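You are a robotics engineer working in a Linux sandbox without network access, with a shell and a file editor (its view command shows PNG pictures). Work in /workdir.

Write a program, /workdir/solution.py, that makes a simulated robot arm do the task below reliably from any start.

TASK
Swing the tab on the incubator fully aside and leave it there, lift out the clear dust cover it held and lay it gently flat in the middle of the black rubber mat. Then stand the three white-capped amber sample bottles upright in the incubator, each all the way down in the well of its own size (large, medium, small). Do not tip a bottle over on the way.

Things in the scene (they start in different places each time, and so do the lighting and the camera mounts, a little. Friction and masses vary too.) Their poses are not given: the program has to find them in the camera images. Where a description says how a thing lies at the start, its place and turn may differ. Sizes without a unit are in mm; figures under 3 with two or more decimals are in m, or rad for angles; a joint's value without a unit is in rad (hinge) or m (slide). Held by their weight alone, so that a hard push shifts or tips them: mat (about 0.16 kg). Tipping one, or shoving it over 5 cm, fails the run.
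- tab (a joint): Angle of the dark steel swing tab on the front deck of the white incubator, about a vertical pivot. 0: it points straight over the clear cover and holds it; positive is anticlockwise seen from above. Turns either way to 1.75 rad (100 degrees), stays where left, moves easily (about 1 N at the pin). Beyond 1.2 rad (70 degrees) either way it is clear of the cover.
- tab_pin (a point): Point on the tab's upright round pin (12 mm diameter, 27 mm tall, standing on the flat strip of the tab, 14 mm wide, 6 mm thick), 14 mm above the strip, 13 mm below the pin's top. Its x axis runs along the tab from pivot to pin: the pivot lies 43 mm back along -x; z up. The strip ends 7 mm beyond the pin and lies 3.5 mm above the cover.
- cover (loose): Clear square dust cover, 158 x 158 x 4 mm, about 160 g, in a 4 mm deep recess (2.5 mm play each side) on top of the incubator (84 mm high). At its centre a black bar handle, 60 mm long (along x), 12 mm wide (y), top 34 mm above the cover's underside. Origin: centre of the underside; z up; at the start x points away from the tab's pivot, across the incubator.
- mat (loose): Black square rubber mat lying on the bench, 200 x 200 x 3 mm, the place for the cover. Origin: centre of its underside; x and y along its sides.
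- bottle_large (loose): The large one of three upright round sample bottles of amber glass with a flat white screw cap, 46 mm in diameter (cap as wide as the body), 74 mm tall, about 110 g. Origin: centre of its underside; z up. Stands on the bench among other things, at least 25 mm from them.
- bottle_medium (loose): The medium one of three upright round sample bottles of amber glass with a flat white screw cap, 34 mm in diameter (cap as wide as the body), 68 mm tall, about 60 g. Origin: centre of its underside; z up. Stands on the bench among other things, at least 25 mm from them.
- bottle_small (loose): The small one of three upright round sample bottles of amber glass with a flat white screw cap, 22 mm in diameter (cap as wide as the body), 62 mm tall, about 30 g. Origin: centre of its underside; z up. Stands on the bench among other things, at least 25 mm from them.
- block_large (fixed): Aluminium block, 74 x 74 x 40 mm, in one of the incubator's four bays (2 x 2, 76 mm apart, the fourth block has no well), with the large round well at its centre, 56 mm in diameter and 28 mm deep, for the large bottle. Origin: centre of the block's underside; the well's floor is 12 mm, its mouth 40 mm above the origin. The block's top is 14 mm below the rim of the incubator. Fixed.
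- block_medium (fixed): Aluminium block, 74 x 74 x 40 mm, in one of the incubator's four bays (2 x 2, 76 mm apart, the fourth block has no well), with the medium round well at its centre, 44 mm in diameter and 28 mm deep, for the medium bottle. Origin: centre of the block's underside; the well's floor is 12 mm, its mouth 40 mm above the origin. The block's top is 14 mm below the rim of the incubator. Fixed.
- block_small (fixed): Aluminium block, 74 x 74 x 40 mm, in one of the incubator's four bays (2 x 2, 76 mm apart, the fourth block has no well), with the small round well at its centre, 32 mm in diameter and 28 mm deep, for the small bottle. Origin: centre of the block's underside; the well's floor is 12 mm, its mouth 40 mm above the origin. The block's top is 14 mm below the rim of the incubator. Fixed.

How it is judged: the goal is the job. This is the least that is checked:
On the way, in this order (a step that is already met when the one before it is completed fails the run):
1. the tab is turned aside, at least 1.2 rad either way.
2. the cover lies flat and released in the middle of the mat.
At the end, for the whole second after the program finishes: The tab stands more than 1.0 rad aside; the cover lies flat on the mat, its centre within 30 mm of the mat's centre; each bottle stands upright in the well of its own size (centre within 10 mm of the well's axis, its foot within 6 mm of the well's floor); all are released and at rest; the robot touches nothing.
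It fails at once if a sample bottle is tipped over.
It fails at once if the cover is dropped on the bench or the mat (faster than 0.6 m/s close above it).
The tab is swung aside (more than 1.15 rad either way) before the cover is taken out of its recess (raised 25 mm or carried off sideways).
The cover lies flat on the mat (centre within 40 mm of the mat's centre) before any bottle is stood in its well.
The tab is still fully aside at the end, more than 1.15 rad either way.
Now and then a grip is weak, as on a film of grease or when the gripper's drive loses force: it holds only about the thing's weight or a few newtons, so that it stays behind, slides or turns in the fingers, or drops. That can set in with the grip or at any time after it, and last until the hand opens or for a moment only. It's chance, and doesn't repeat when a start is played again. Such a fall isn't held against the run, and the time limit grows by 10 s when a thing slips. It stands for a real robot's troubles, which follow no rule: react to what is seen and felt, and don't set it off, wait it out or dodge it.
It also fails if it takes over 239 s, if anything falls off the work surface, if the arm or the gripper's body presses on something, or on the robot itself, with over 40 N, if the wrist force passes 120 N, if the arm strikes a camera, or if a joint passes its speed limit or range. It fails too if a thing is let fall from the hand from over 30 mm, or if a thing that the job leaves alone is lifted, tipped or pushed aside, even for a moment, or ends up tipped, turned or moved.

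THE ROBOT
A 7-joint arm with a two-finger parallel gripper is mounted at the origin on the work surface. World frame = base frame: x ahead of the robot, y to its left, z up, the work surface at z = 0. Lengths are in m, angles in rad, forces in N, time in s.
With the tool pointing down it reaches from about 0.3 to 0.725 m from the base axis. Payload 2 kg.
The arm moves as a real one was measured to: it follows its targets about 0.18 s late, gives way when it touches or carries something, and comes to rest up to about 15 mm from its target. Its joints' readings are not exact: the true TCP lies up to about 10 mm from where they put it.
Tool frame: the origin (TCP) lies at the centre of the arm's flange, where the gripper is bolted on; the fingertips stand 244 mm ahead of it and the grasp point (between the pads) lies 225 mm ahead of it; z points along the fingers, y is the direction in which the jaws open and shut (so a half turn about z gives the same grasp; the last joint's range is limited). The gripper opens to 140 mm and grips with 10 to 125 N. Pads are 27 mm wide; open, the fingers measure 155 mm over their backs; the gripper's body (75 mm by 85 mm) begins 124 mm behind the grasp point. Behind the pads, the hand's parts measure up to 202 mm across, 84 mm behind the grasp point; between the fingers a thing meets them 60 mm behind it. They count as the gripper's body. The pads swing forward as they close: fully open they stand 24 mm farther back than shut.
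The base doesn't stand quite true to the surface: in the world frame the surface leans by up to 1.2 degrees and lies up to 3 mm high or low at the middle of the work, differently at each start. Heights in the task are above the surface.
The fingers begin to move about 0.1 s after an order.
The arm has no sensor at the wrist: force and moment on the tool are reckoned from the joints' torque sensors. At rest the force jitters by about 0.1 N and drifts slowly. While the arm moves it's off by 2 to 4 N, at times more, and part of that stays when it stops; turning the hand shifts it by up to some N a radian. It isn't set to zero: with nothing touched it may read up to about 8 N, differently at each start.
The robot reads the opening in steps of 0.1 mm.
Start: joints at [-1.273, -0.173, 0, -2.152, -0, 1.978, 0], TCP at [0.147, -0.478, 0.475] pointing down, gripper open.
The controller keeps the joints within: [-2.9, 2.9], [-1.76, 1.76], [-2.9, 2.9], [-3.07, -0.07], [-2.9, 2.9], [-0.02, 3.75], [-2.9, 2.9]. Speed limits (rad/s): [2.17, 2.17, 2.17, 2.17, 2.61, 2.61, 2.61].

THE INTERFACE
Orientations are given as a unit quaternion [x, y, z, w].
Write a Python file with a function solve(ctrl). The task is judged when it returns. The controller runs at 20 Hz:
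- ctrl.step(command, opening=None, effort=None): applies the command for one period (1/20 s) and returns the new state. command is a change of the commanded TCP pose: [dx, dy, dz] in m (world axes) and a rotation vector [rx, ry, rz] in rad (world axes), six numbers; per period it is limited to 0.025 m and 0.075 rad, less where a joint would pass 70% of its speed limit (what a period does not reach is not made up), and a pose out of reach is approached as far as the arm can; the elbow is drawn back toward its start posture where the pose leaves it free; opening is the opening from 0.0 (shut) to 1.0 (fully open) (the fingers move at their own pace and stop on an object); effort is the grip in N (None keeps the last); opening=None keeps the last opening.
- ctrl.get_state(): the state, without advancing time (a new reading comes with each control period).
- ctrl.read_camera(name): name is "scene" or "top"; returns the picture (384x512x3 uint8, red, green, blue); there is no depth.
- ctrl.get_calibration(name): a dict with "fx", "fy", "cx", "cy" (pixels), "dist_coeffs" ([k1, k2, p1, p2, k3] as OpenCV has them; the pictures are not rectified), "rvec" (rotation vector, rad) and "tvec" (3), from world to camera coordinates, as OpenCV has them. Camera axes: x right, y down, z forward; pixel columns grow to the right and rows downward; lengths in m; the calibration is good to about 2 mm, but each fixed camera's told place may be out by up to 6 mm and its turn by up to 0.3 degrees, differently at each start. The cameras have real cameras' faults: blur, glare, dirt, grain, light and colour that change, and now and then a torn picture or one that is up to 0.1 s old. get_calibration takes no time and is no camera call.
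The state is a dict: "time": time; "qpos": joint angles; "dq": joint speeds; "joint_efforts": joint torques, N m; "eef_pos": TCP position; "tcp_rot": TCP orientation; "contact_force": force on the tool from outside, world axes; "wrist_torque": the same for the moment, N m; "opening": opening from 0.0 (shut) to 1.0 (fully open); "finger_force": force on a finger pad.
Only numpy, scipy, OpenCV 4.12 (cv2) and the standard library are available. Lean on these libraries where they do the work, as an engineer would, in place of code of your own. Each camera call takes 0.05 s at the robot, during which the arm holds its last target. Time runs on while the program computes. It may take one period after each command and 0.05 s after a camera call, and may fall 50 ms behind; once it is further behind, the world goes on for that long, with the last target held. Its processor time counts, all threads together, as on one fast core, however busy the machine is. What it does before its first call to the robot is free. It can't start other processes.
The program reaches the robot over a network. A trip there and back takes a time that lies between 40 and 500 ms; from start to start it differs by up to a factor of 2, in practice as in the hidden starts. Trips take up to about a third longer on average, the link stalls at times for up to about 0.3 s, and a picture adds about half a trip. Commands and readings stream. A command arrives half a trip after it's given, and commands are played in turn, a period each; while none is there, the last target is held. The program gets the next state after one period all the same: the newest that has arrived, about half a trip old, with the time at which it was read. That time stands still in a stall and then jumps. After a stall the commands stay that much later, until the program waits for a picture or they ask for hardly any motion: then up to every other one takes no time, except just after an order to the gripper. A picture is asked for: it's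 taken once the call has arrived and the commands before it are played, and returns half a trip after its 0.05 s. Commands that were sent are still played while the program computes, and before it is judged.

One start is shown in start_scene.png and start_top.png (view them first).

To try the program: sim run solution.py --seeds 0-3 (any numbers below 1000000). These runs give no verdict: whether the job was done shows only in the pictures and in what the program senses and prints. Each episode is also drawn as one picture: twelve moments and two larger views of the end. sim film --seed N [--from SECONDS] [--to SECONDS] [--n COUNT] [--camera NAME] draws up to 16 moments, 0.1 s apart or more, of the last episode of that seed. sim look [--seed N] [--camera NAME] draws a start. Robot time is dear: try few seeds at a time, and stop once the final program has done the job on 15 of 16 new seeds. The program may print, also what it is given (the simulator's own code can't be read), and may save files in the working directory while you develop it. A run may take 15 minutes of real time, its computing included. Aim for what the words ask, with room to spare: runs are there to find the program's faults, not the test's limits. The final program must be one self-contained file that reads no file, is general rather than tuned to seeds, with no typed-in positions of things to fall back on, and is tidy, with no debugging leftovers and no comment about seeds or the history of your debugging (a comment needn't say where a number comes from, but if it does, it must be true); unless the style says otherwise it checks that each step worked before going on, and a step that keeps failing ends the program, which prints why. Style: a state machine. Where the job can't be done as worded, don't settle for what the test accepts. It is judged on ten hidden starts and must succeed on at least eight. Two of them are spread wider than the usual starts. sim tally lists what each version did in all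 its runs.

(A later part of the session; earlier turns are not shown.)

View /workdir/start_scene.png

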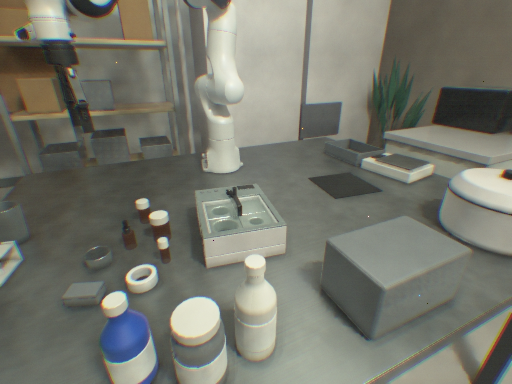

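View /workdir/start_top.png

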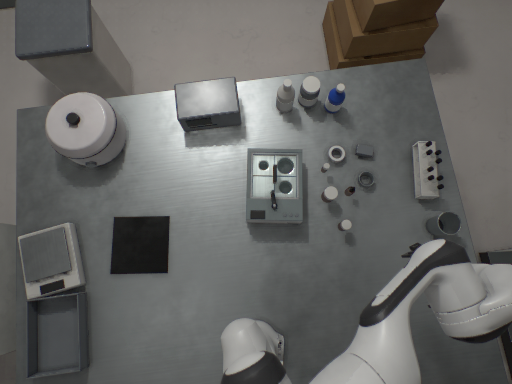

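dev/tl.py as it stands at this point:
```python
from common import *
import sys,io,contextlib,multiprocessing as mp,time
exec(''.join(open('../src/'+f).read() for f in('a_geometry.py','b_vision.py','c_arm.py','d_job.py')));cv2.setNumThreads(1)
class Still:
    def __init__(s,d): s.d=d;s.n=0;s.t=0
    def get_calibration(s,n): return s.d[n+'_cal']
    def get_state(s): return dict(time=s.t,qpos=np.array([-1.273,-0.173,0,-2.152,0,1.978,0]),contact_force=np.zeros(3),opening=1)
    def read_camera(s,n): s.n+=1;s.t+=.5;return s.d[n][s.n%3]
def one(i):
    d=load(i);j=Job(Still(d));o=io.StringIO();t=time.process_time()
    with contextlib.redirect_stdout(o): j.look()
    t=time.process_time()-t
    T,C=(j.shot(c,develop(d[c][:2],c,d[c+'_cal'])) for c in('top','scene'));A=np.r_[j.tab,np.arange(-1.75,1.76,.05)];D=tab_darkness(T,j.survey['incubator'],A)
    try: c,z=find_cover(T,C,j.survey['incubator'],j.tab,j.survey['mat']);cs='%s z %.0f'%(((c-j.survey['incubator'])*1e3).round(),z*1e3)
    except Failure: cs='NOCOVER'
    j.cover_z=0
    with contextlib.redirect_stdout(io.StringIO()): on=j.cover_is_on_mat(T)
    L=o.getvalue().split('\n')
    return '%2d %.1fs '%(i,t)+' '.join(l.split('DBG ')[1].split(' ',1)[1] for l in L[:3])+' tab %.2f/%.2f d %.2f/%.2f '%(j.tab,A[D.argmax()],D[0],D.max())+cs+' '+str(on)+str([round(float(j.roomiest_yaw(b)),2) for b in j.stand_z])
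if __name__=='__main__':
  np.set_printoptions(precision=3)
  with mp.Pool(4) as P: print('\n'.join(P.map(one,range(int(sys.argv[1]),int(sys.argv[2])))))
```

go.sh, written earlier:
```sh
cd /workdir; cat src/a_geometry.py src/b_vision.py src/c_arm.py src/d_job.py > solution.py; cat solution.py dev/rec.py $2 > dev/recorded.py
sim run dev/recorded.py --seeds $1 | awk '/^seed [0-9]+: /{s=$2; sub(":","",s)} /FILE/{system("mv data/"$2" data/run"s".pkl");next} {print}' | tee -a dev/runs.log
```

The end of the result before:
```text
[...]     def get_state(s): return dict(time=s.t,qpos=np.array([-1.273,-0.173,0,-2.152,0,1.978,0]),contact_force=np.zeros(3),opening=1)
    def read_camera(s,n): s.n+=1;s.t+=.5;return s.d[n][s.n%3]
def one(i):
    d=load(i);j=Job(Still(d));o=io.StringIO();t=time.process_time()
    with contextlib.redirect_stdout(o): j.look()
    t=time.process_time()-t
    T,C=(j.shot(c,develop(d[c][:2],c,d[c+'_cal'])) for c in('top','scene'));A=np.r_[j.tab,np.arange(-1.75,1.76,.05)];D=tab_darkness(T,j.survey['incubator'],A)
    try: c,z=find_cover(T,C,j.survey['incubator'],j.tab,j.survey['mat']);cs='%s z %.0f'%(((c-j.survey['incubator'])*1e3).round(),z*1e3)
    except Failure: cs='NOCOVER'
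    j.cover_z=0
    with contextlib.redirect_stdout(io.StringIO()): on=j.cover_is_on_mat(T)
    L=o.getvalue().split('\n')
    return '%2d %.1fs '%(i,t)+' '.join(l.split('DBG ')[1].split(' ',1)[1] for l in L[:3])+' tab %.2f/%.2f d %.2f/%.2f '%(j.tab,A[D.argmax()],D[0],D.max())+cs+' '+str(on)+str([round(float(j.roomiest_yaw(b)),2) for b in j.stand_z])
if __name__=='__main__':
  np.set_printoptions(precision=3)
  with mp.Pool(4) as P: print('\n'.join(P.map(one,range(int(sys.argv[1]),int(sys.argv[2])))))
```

```bash
cd /workdir/dev; cat > tf.py <<'E'
from tl import *
def still(i):
    d=load(i);j=Job(Still(d))
    j.look();T,C=(j.shot(c,develop(d[c][:2],c,d[c+'_cal'])) for c in('top','scene'))
    with contextlib.redirect_stdout(io.StringIO()): laid=j.cover_is_laid(T,C)
    return np.r_[j.survey['incubator'],j.survey['mat'],np.ravel([j.survey[b.name] for b in BOTTLES]),laid,np.linalg.norm(j.cover[:2]-j.survey['incubator'][:2])]
def run(sd):
    log=pickle.load(open('../data/run%s.pkl'%sd,'rb'));d={e[1]+'_cal':e[2] for e in log if e[0]=='cal'}
    P=[(e[1],e[2]) for e in log if e[0]=='pic'];d['top']=[p for c,p in P[:3]];d['scene']=[p for c,p in P[3:6]]
    j=Job(Still(d));j.look();out=[]
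    for i in range(4,len(P)-1):
        if P[i][0]=='top' and P[i+1][0]=='scene':
            T,C=(j.shot(c,develop([p],c,d[c+'_cal'])) for c,p in P[i:i+2])
            for S in (T,C):
                t=time.process_time();p=cover_on_mat(S,j.survey['mat']);t=time.process_time()-t
                out.append('-' if p is None else '%d,%d,%d'%tuple(((p-j.survey['mat'])*1e3).round()))
            out.append('|')
    return str(sd)+' %.2f '%t+' '.join(out[:9])
with mp.Pool(4) as P:
    R=np.array(P.map(still,range(48)));print(R.min(0).round(2),R.max(0).round(2),sep='\n')
    print('\n'.join(P.map(run,[1,3,11,13,18,38,39,100,101,102,103,104,105,106,107,110,111])))
E
python3 tf.py
```

```text
[ 0.52 -0.13 -0.19  0.34  0.22 -0.24  0.3  -0.49  0.3  -0.49  0.3  -0.44  0.    0.  ]
[ 0.64  0.14  0.19  0.61  0.46  0.24  0.66 -0.13  0.68 -0.14  0.61 -0.15  0.    0.  ]
1 0.06 0,6,50 -6,9,50 | -3,3,0 -6,12,0 |
3 0.06 0,-6,0 0,-9,0 | 0,-9,0 0,-9,0 | 0,-6,0 0,-9,0 |
11 0.06 -9,-3,-50 3,-15,0 | -9,-3,0 3,-12,-50 |
13 0.06 6,3,0 -6,6,0 | 3,3,0 -6,6,0 |
18 0.06 3,-6,-50 6,-6,50 | 0,-6,0 6,-6,50 | 3,-6,-50 6,-6,50 |
38 0.06 3,-3,0 9,-9,0 | 3,-3,0 9,-9,0 | 3,-3,0 9,-9,0 |
39 0.06 3,-6,0 3,-3,0 | 3,-6,0 3,-3,0 | 3,-6,0 3,-3,0 |
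100 0.06 3,-6,-50 -3,0,0 | 3,-6,-50 -3,0,0 | 3,-6,-50 -3,0,0 |
101 0.06 3,-9,0 0,-6,50 | 3,-9,0 0,-6,50 | 3,-9,0 0,-6,50 |
102 0.06 3,-6,0 -6,6,0 | 3,-6,0 -6,6,0 | 3,-6,0 -6,6,0 |
103 0.06 - - | 3,-6,-50 0,0,-50 | 3,-6,-50 0,0,-50 |
104 0.06 3,-3,0 -6,6,0 | 3,-3,0 -6,6,0 | 3,-3,0 -6,6,0 |
105 0.05 6,-3,0 -3,3,0 | 6,-3,0 -3,3,0 | 6,-3,0 -3,3,0 |
106 0.06 3,-6,0 -6,0,0 | 3,-6,0 -6,0,0 | 3,-6,0 -6,0,0 |
107 0.05 0,-12,0 -6,-3,0 | 0,-12,0 -6,-3,0 | 0,-12,0 -6,-3,0 |
110 0.06 - - | 18,-33,300 21,-30,300 | 18,-33,300 21,-30,300 |
111 0.06 - - | 27,-36,300 24,-36,300 | 3,-3,-50 0,-6,0 |
```

```bash
cd /workdir/dev; bash go.sh 110 dev/inject.py
```

```text
seed 110: ran (215.94 s, 7.33 s of it while the program computed)
  peaks (forces smoothed over 0.04 s; joint_speed as a share of its limit): {'wrist_N': 11.49, 'joint_speed': 0.51}
  printed:
    [ 25.0 s] the tab is aside
    [ 36.0 s] lay_cover failed: injected: left on the rim
    [110.2 s] the cover lies in the middle of the mat
    [122.8 s] the grip has gone weak: setting down and gripping afresh
    [143.4 s] the medium bottle stands on its well's floor
    [173.7 s] the large bottle stands on its well's floor
    [204.8 s] the small bottle stands on its well's floor
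    [214.2 s] done: the tab is aside, the cover is on the mat and the bottles are in their wells
seed 110 drawn, picture: /workdir/pics/film_75_110.png
1 run
```

```bash
cd /workdir; md5sum solution.py; sim run solution.py --seeds 200-207 | tee dev/final_a.log
```

```text
7b9a90bfc549f355115bc996079f1ddd  solution.py
seed 200: ran (139.35 s, 6.92 s of it while the program computed)
  peaks (forces smoothed over 0.04 s; joint_speed as a share of its limit): {'wrist_N': 9.79, 'joint_speed': 0.52}
  printed:
    [ 23.4 s] the tab is aside
    [ 56.5 s] the cover lies in the middle of the mat
    [ 78.5 s] the large bottle stands on its well's floor
    [105.3 s] the small bottle stands on its well's floor
    [131.5 s] the medium bottle stands on its well's floor
    [137.9 s] done: the tab is aside, the cover is on the mat and the bottles are in their wells
seed 201: ran (159.83 s, 6.68 s of it while the program computed)
  peaks (forces smoothed over 0.04 s; joint_speed as a share of its limit): {'wrist_N': 9.23, 'joint_speed': 0.5}
  printed:
    [ 26.5 s] the tab is aside
    [ 65.4 s] the cover lies in the middle of the mat
    [ 89.3 s] the medium bottle stands on its well's floor
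    [121.5 s] the large bottle stands on its well's floor
    [150.6 s] the small bottle stands on its well's floor
    [158.3 s] done: the tab is aside, the cover is on the mat and the bottles are in their wells
seed 202: ran (158.73 s, 6.93 s of it while the program computed)
  peaks (forces smoothed over 0.04 s; joint_speed as a share of its limit): {'wrist_N': 8.79, 'joint_speed': 0.47}
  printed:
    [ 25.3 s] the tab is aside
    [ 32.0 s] the grip has gone weak: setting down and gripping afresh
    [ 64.1 s] the cover lies in the middle of the mat
    [ 87.0 s] the small bottle stands on its well's floor
    [103.0 s] the grip has gone weak: setting down and gripping afresh
    [120.2 s] the medium bottle stands on its well's floor
    [150.3 s] the large bottle stands on its well's floor
    [157.2 s] done: the tab is aside, the cover is on the mat and the bottles are in their wells
seed 203: ran (163.14 s, 7.02 s of it while the program computed)
  peaks (forces smoothed over 0.04 s; joint_speed as a share of its limit): {'wrist_N': 10.99, 'joint_speed': 0.49}
  printed:
    [ 27.2 s] the tab is aside
    [ 64.7 s] the cover lies in the middle of the mat
    [ 90.8 s] the small bottle stands on its well's floor
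    [122.5 s] the medium bottle stands on its well's floor
    [153.1 s] the large bottle stands on its well's floor
    [161.6 s] done: the tab is aside, the cover is on the mat and the bottles are in their wells
seed 204: ran (165.37 s, 6.78 s of it while the program computed)
  peaks (forces smoothed over 0.04 s; joint_speed as a share of its limit): {'wrist_N': 9.42, 'joint_speed': 0.5}
  printed:
    [ 27.6 s] the tab is aside
    [ 65.9 s] the cover lies in the middle of the mat
    [ 92.0 s] the large bottle stands on its well's floor
    [123.8 s] the medium bottle stands on its well's floor
    [154.9 s] the small bottle stands on its well's floor
    [163.8 s] done: the tab is aside, the cover is on the mat and the bottles are in their wells
seed 205: ran (147.96 s, 6.96 s of it while the program computed)
  peaks (forces smoothed over 0.04 s; joint_speed as a share of its limit): {'wrist_N': 10.94, 'joint_speed': 0.5}
  printed:
    [ 23.9 s] the tab is aside
    [ 59.3 s] the cover lies in the middle of the mat
    [ 82.7 s] the medium bottle stands on its well's floor
    [113.3 s] the small bottle stands on its well's floor
    [139.4 s] the large bottle stands on its well's floor
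    [146.4 s] done: the tab is aside, the cover is on the mat and the bottles are in their wells
seed 206: ran (142.18 s, 6.78 s of it while the program computed)
  peaks (forces smoothed over 0.04 s; joint_speed as a share of its limit): {'wrist_N': 8.6, 'joint_speed': 0.52}
  printed:
    [ 22.6 s] the tab is aside
    [ 56.8 s] the cover lies in the middle of the mat
    [ 78.7 s] the medium bottle stands on its well's floor
    [106.6 s] the large bottle stands on its well's floor
    [134.2 s] the small bottle stands on its well's floor
    [140.7 s] done: the tab is aside, the cover is on the mat and the bottles are in their wells
seed 207: ran (170.06 s, 7.36 s of it while the program computed)
  peaks (forces smoothed over 0.04 s; joint_speed as a share of its limit): {'wrist_N': 12.09, 'joint_speed': 0.52}
  printed:
    [ 25.1 s] the tab is aside
    [ 31.4 s] the grip has gone weak: setting down and gripping afresh
    [ 35.7 s] the grip has gone weak: setting down and gripping afresh
    [ 36.1 s] lift_cover failed: the fingers lost their hold
    [ 79.4 s] the cover lies in the middle of the mat
    [102.2 s] the large bottle stands on its well's floor
    [131.6 s] the small bottle stands on its well's floor
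    [160.2 s] the medium bottle stands on its well's floor
    [168.6 s] done: the tab is aside, the cover is on the mat and the bottles are in their wells
seed 200 drawn, picture: /workdir/pics/film_83_200.png
seed 201 drawn, picture: /workdir/pics/film_83_201.png
seed 202 drawn, picture: /workdir/pics/film_83_202.png
seed 203 drawn, picture: /workdir/pics/film_83_203.png
seed 204 drawn, picture: /workdir/pics/film_83_204.png
seed 205 drawn, picture: /workdir/pics/film_83_205.png
seed 206 drawn, picture: /workdir/pics/film_83_206.png
seed 207 drawn, picture: /workdir/pics/film_83_207.png
8 run
```

```bash
cd /workdir; cat > dev/ends.py <<'E'
import cv2,sys,glob,numpy as np,os
L=[]
for s in sys.argv[1:]:
    f=max(glob.glob('/workdir/pics/film_*_%s.png'%s),key=os.path.getmtime);im=cv2.imread(f)
    a=im[675+90:675+330,80:520];b=im[675+120:675+360,640:1140];o=np.hstack([a,b]).copy();cv2.putText(o,s,(5,22),0,.8,(0,255,255),2);L.append(o)
cv2.imwrite('/tmp/a.png',np.vstack([np.hstack(L[i:i+2]) for i in range(0,len(L),2)]))
E
python3 dev/ends.py 200 201 202 203 204 205 206 207; sim film --seed 207 --from 30 --to 42 --n 16 --camera scene
```

View /tmp/a.png

```text
picture: /workdir/pics/part_0_207.png
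```

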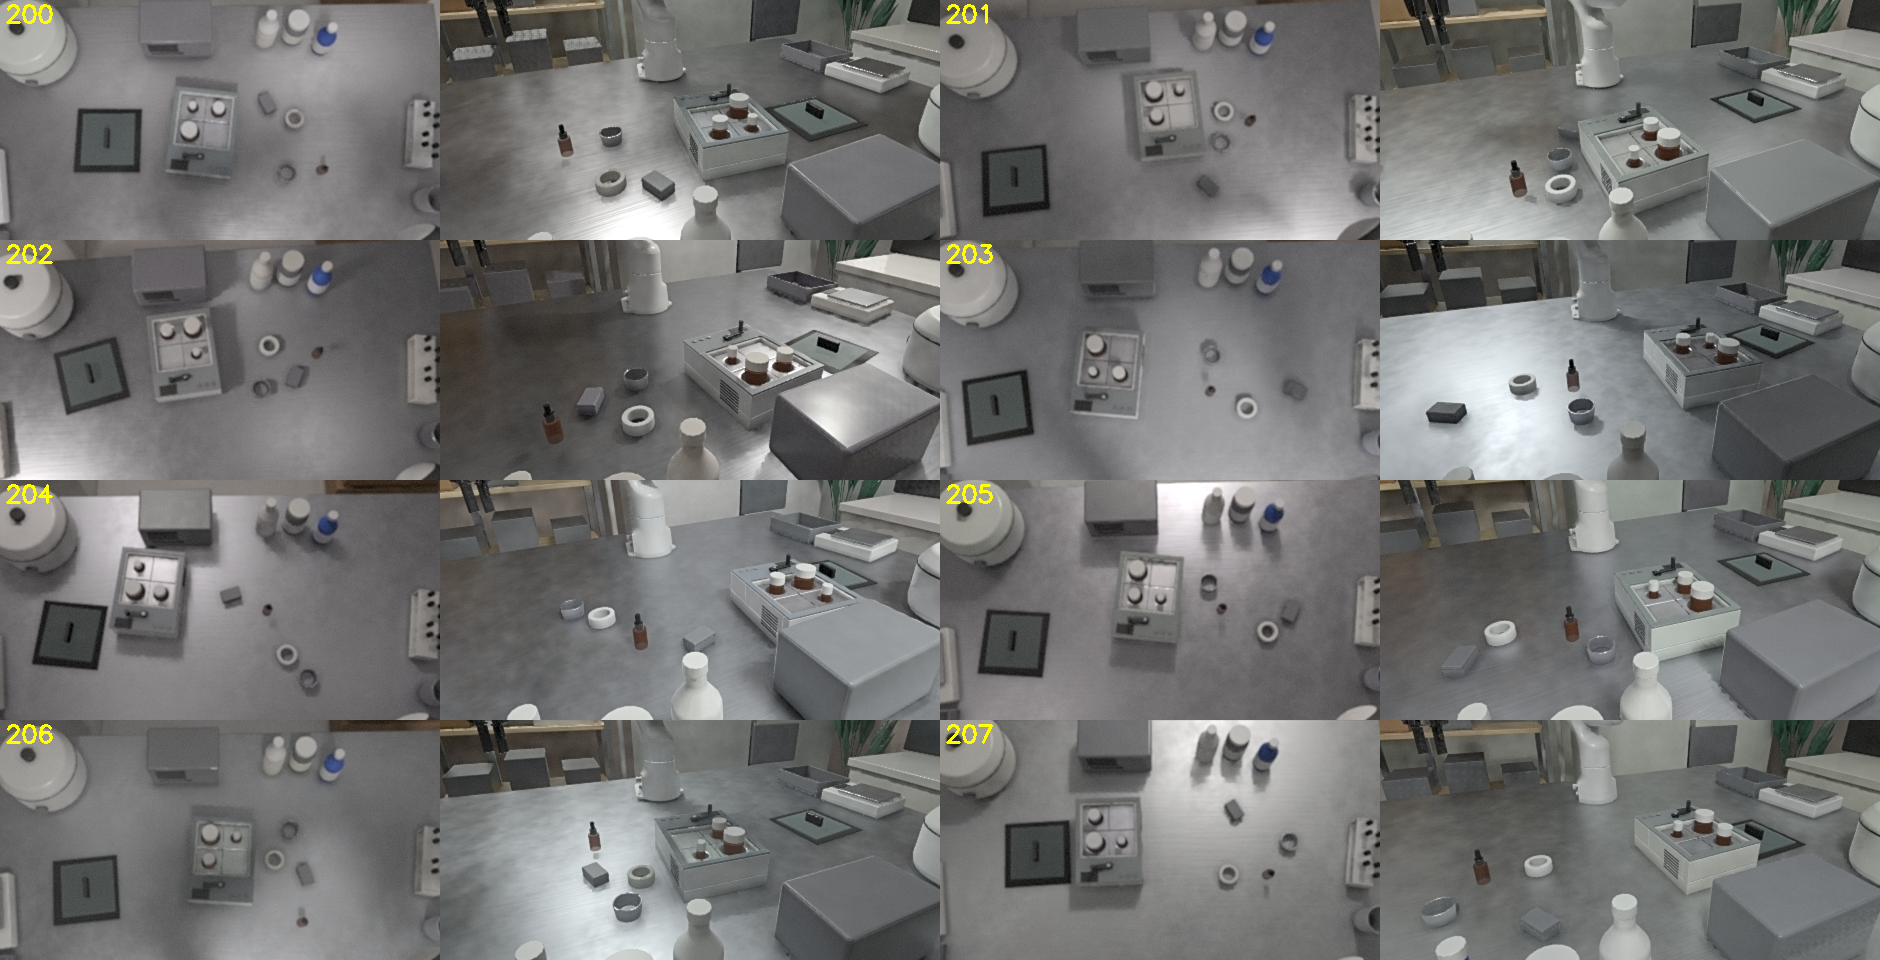

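View /workdir/pics/part_0_207.png

```bash
cd /workdir; sim run solution.py --seeds 208-215 | tee dev/final_b.log
```

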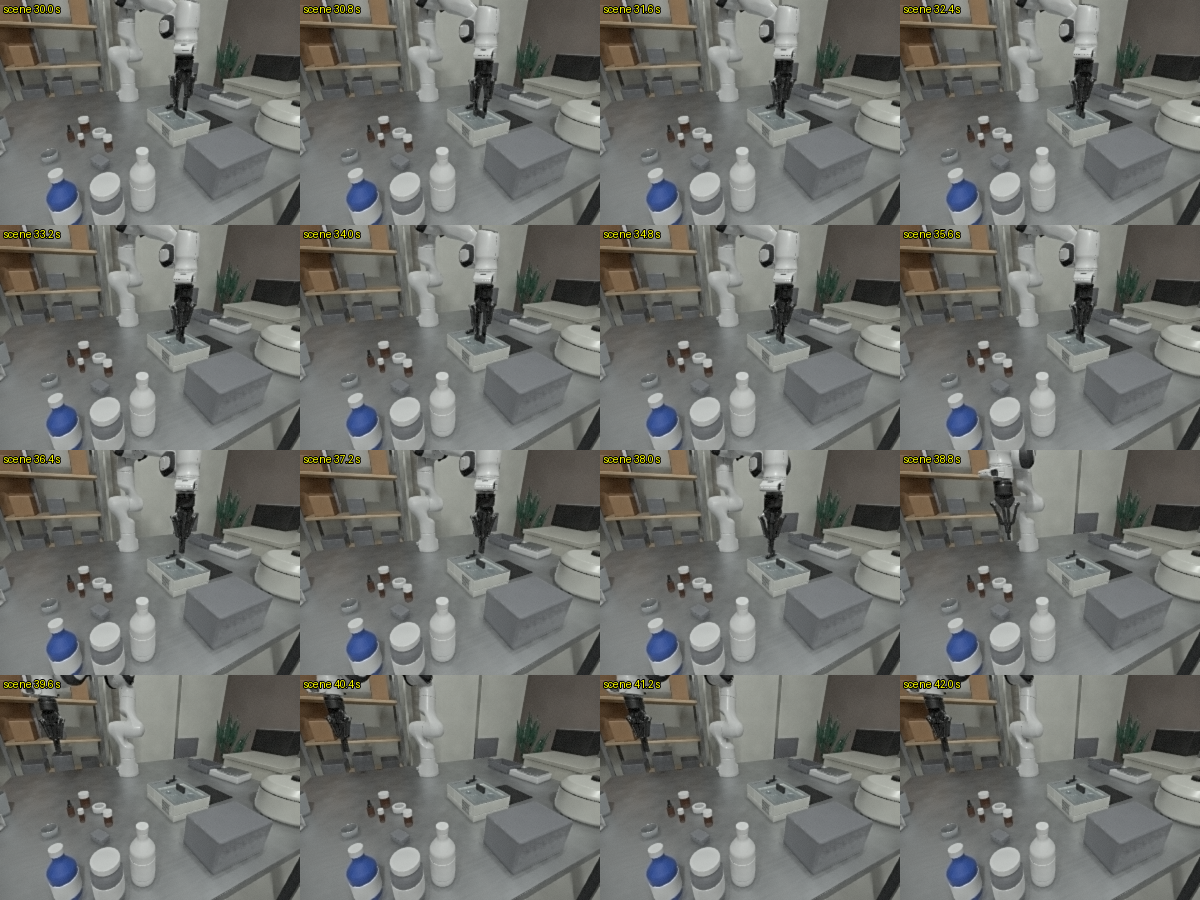

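```text
seed 208: ran (149.55 s, 7.28 s of it while the program computed)
  peaks (forces smoothed over 0.04 s; joint_speed as a share of its limit): {'wrist_N': 8.87, 'joint_speed': 0.5}
  printed:
    [ 25.6 s] the tab is aside
    [ 60.1 s] the cover lies in the middle of the mat
    [ 82.9 s] the large bottle stands on its well's floor
    [112.2 s] the medium bottle stands on its well's floor
    [140.3 s] the small bottle stands on its well's floor
    [148.0 s] done: the tab is aside, the cover is on the mat and the bottles are in their wells
seed 209: ran (151.11 s, 7.33 s of it while the program computed)
  peaks (forces smoothed over 0.04 s; joint_speed as a share of its limit): {'wrist_N': 10.49, 'joint_speed': 0.5}
  printed:
    [ 25.5 s] the tab is aside
    [ 60.3 s] the cover lies in the middle of the mat
    [ 69.8 s] the grip has gone weak: setting down and gripping afresh
    [ 85.6 s] the small bottle stands on its well's floor
    [114.9 s] the large bottle stands on its well's floor
    [142.6 s] the medium bottle stands on its well's floor
    [149.6 s] done: the tab is aside, the cover is on the mat and the bottles are in their wells
seed 210: ran (148.27 s, 6.78 s of it while the program computed)
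  peaks (forces smoothed over 0.04 s; joint_speed as a share of its limit): {'wrist_N': 10.03, 'joint_speed': 0.5}
  printed:
    [ 25.2 s] the tab is aside
    [ 59.3 s] the cover lies in the middle of the mat
    [ 82.3 s] the medium bottle stands on its well's floor
    [111.3 s] the small bottle stands on its well's floor
    [139.8 s] the large bottle stands on its well's floor
    [146.7 s] done: the tab is aside, the cover is on the mat and the bottles are in their wells
seed 211: ran (152.54 s, 6.67 s of it while the program computed)
  peaks (forces smoothed over 0.04 s; joint_speed as a share of its limit): {'wrist_N': 10.74, 'joint_speed': 0.5}
  printed:
    [ 24.7 s] the tab is aside
    [ 61.5 s] the cover lies in the middle of the mat
    [ 83.8 s] the medium bottle stands on its well's floor
    [114.0 s] the large bottle stands on its well's floor
    [143.6 s] the small bottle stands on its well's floor
    [151.0 s] done: the tab is aside, the cover is on the mat and the bottles are in their wells
seed 212: ran (155.12 s, 6.64 s of it while the program computed)
  peaks (forces smoothed over 0.04 s; joint_speed as a share of its limit): {'wrist_N': 11.26, 'joint_speed': 0.5}
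  printed:
    [ 25.7 s] the tab is aside
    [ 62.9 s] the cover lies in the middle of the mat
    [ 85.5 s] the small bottle stands on its well's floor
    [115.5 s] the large bottle stands on its well's floor
    [145.8 s] the medium bottle stands on its well's floor
    [153.6 s] done: the tab is aside, the cover is on the mat and the bottles are in their wells
seed 213: ran (144.37 s, 7.15 s of it while the program computed)
  peaks (forces smoothed over 0.04 s; joint_speed as a share of its limit): {'wrist_N': 11.04, 'joint_speed': 0.5}
  printed:
    [ 23.1 s] the tab is aside
    [ 57.1 s] the cover lies in the middle of the mat
    [ 80.6 s] the medium bottle stands on its well's floor
    [108.8 s] the small bottle stands on its well's floor
    [135.7 s] the large bottle stands on its well's floor
    [142.9 s] done: the tab is aside, the cover is on the mat and the bottles are in their wells
seed 214: ran (142.44 s, 10.0 s of it while the program computed)
  peaks (forces smoothed over 0.04 s; joint_speed as a share of its limit): {'wrist_N': 10.94, 'joint_speed': 0.5}
  printed:
    [ 25.2 s] the tab is aside
    [ 60.3 s] the cover lies in the middle of the mat
    [ 83.3 s] the medium bottle stands on its well's floor
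    [113.7 s] the large bottle stands on its well's floor
    [121.3 s] inspect failed: the small bottle is neither in its well nor seen standing
    [127.5 s] inspect failed: the small bottle is neither in its well nor seen standing
    [133.8 s] inspect failed: the small bottle is neither in its well nor seen standing
    [140.0 s] inspect failed: the small bottle is neither in its well nor seen standing
    [140.0 s] giving up: inspect failed 4 times
seed 215: ran (152.77 s, 7.09 s of it while the program computed)
  peaks (forces smoothed over 0.04 s; joint_speed as a share of its limit): {'wrist_N': 10.04, 'joint_speed': 0.51}
  printed:
    [ 25.0 s] the tab is aside
    [ 61.9 s] the cover lies in the middle of the mat
    [ 86.2 s] the small bottle stands on its well's floor
    [115.7 s] the medium bottle stands on its well's floor
    [143.9 s] the large bottle stands on its well's floor
    [151.2 s] done: the tab is aside, the cover is on the mat and the bottles are in their wells
seed 208 drawn, picture: /workdir/pics/film_91_208.png
seed 209 drawn, picture: /workdir/pics/film_91_209.png
seed 210 drawn, picture: /workdir/pics/film_91_210.png
seed 211 drawn, picture: /workdir/pics/film_91_211.png
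seed 212 drawn, picture: /workdir/pics/film_91_212.png
seed 213 drawn, picture: /workdir/pics/film_91_213.png
seed 214 drawn, picture: /workdir/pics/film_91_214.png
seed 215 drawn, picture: /workdir/pics/film_91_215.png
8 run
```

View /workdir/pics/film_91_214.png

```bash
cd /workdir; python3 dev/ends.py 208 209 210 211 212 213 214 215; ls dev; cat dev/grab.py 2>/dev/null
```

View /tmp/a.png

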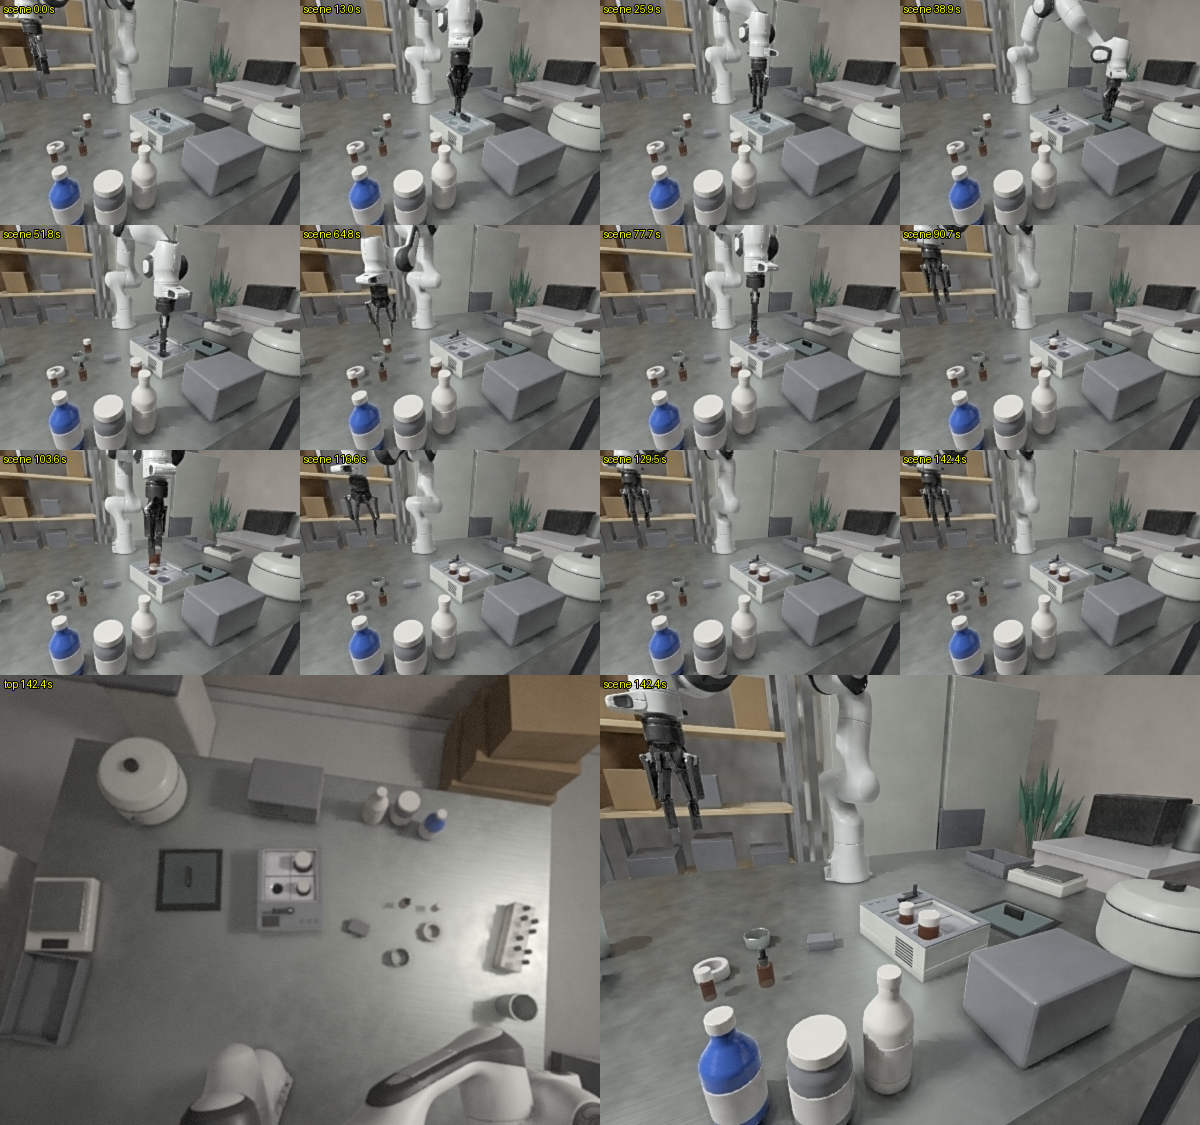

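```text
P.npy
R.npy
acc.py
ca.py
collect.sh
common.py
ends.py
ex1.py
ex2.py
fb.py
feat.py
final_a.log
final_b.log
fp.py
go.sh
grab.py
grips.py
hb.py
hb2.py
id1.py
id2.py
inc1.py
inject.py
lg.py
new.py
pics.py
rec.py
recorded.py
runs.log
sum.sh
ta.py
tc.py
tf.py
tl.py
tm.py
tv.py
tv2.py
v1.py
v2.py
v3.py
v4.py
import numpy as np, pickle, os, time
def solve(ctrl):
    d={}
    for c in ('top','scene'):
        d[c+'_cal']=ctrl.get_calibration(c)
        d[c]=[ctrl.read_camera(c) for _ in range(3)]
    f='g%d_%d.pkl'%(time.time()*1000,os.getpid())
    pickle.dump(d,open('/workdir/data/'+f,'wb'))
    print('FILE',f)
```

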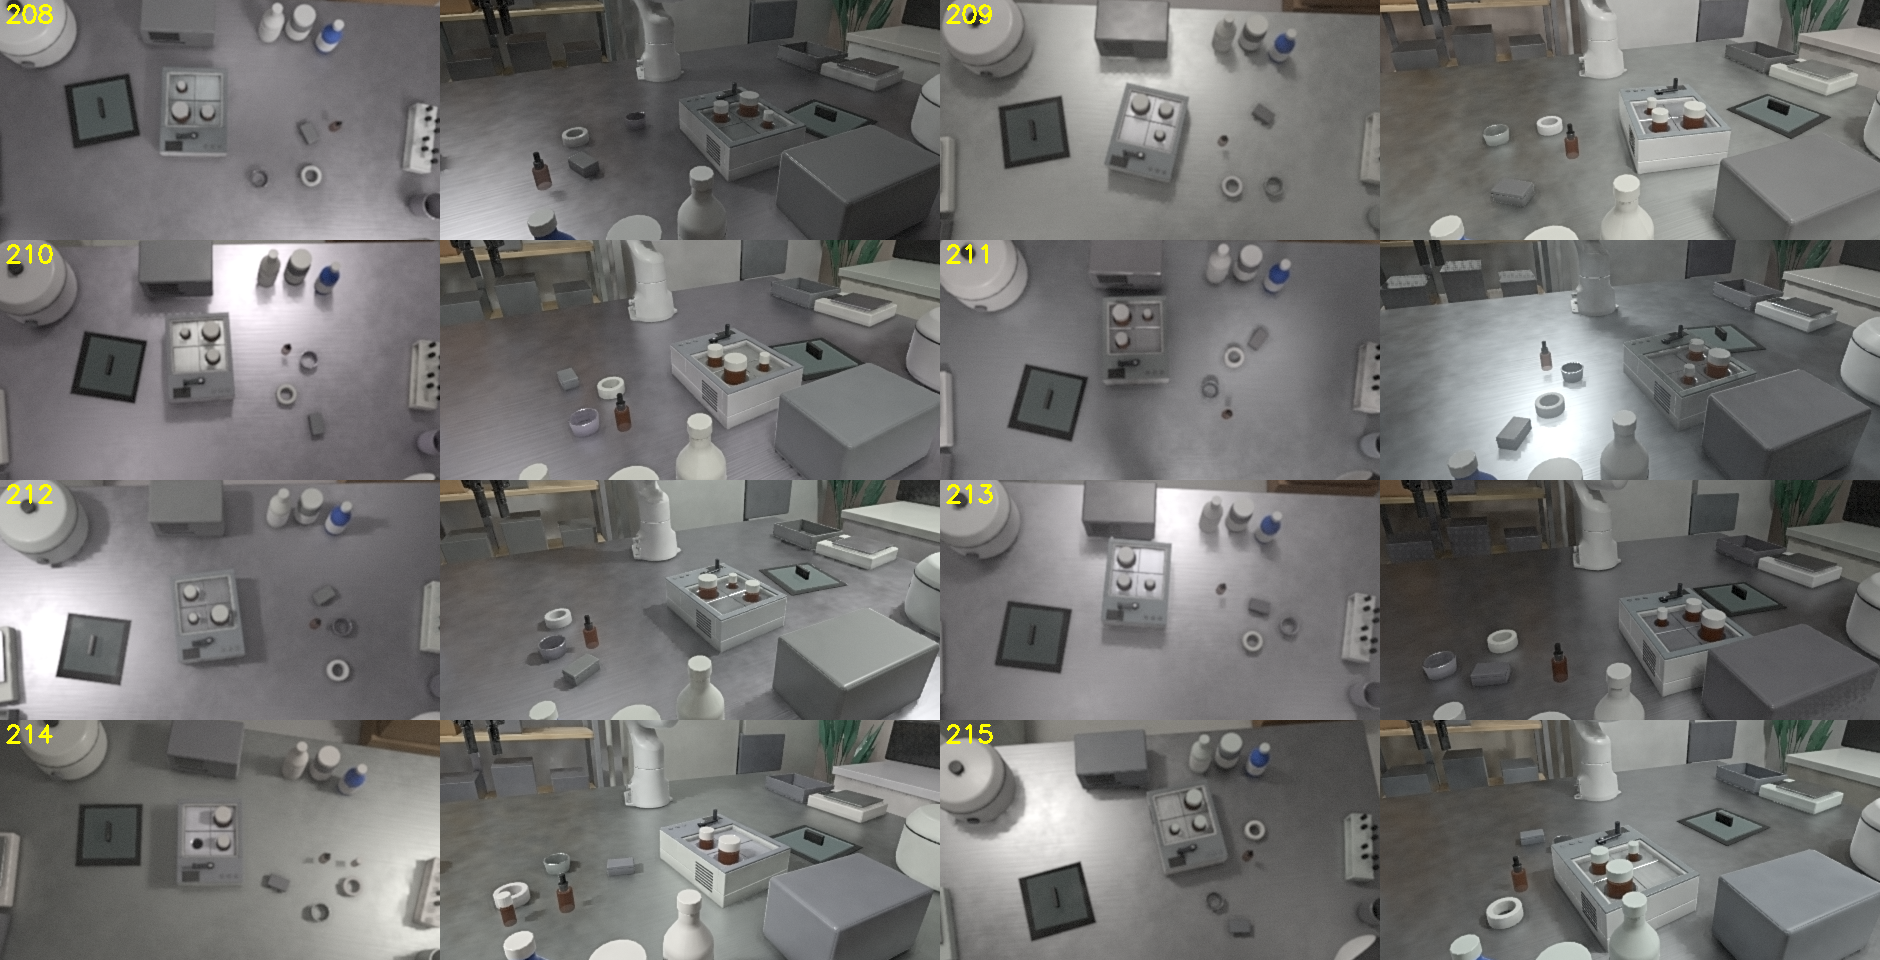

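```bash
cd /workdir; md5sum solution.py; wc -l solution.py; grep -n -i -E 'dbg|seed|open\(|pickle' solution.py; grep -n '^import\|^from' solution.py; sim tally
```

```text
7b9a90bfc549f355115bc996079f1ddd  solution.py
1290 solution.py
11:import itertools
12:from collections import Counter, defaultdict, deque, namedtuple
14:import cv2
15:import numpy as np
16:from scipy.optimize import brentq, least_squares
17:from scipy.spatial.transform import Rotation
18:from scipy.special import expit
version 1, dev/grab.py: 2 runs, on seeds 0-1; peak wrist force 0 N, highest fall 0 mm, largest shift of a thing to be left alone 0 mm
version 2, dev/grab.py: 46 runs, on seeds 2-47; peak wrist force 0 N, highest fall 0 mm, largest shift of a thing to be left alone 0 mm
version 3, dev/ex1.py: 1 runs, on seeds 1; peak wrist force 1 N, highest fall 0 mm, largest shift of a thing to be left alone 0 mm
version 4, dev/ex2.py: 2 runs, on seeds 2-3; peak wrist force 1 N, highest fall 0 mm, largest shift of a thing to be left alone 0 mm
version 5, dev/recorded.py: 5 runs, on seeds 1,3,11,13,18; peak wrist force 52 N, highest fall 0 mm, largest shift of a thing to be left alone 0 mm
version 6, dev/recorded.py: 4 runs, on seeds 3,18,38-39; peak wrist force 10 N, highest fall 0 mm, largest shift of a thing to be left alone 0 mm
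version 7, dev/recorded.py: 8 runs, on seeds 100-107; peak wrist force 12 N, highest fall 0 mm, largest shift of a thing to be left alone 0 mm
version 8, dev/recorded.py: 4 runs, on seeds 39,100,104,106; peak wrist force 13 N, highest fall 0 mm, largest shift of a thing to be left alone 0 mm
version 9, dev/recorded.py: 2 runs, on seeds 110-111; peak wrist force 12 N, highest fall 2 mm, largest shift of a thing to be left alone 0 mm
version 10, dev/recorded.py: 1 runs, on seeds 110; peak wrist force 12 N, highest fall 0 mm, largest shift of a thing to be left alone 0 mm
version 11, solution.py as it stands: 16 runs, on seeds 200-215; peak wrist force 12 N, highest fall 0 mm, largest shift of a thing to be left alone 0 mm
```

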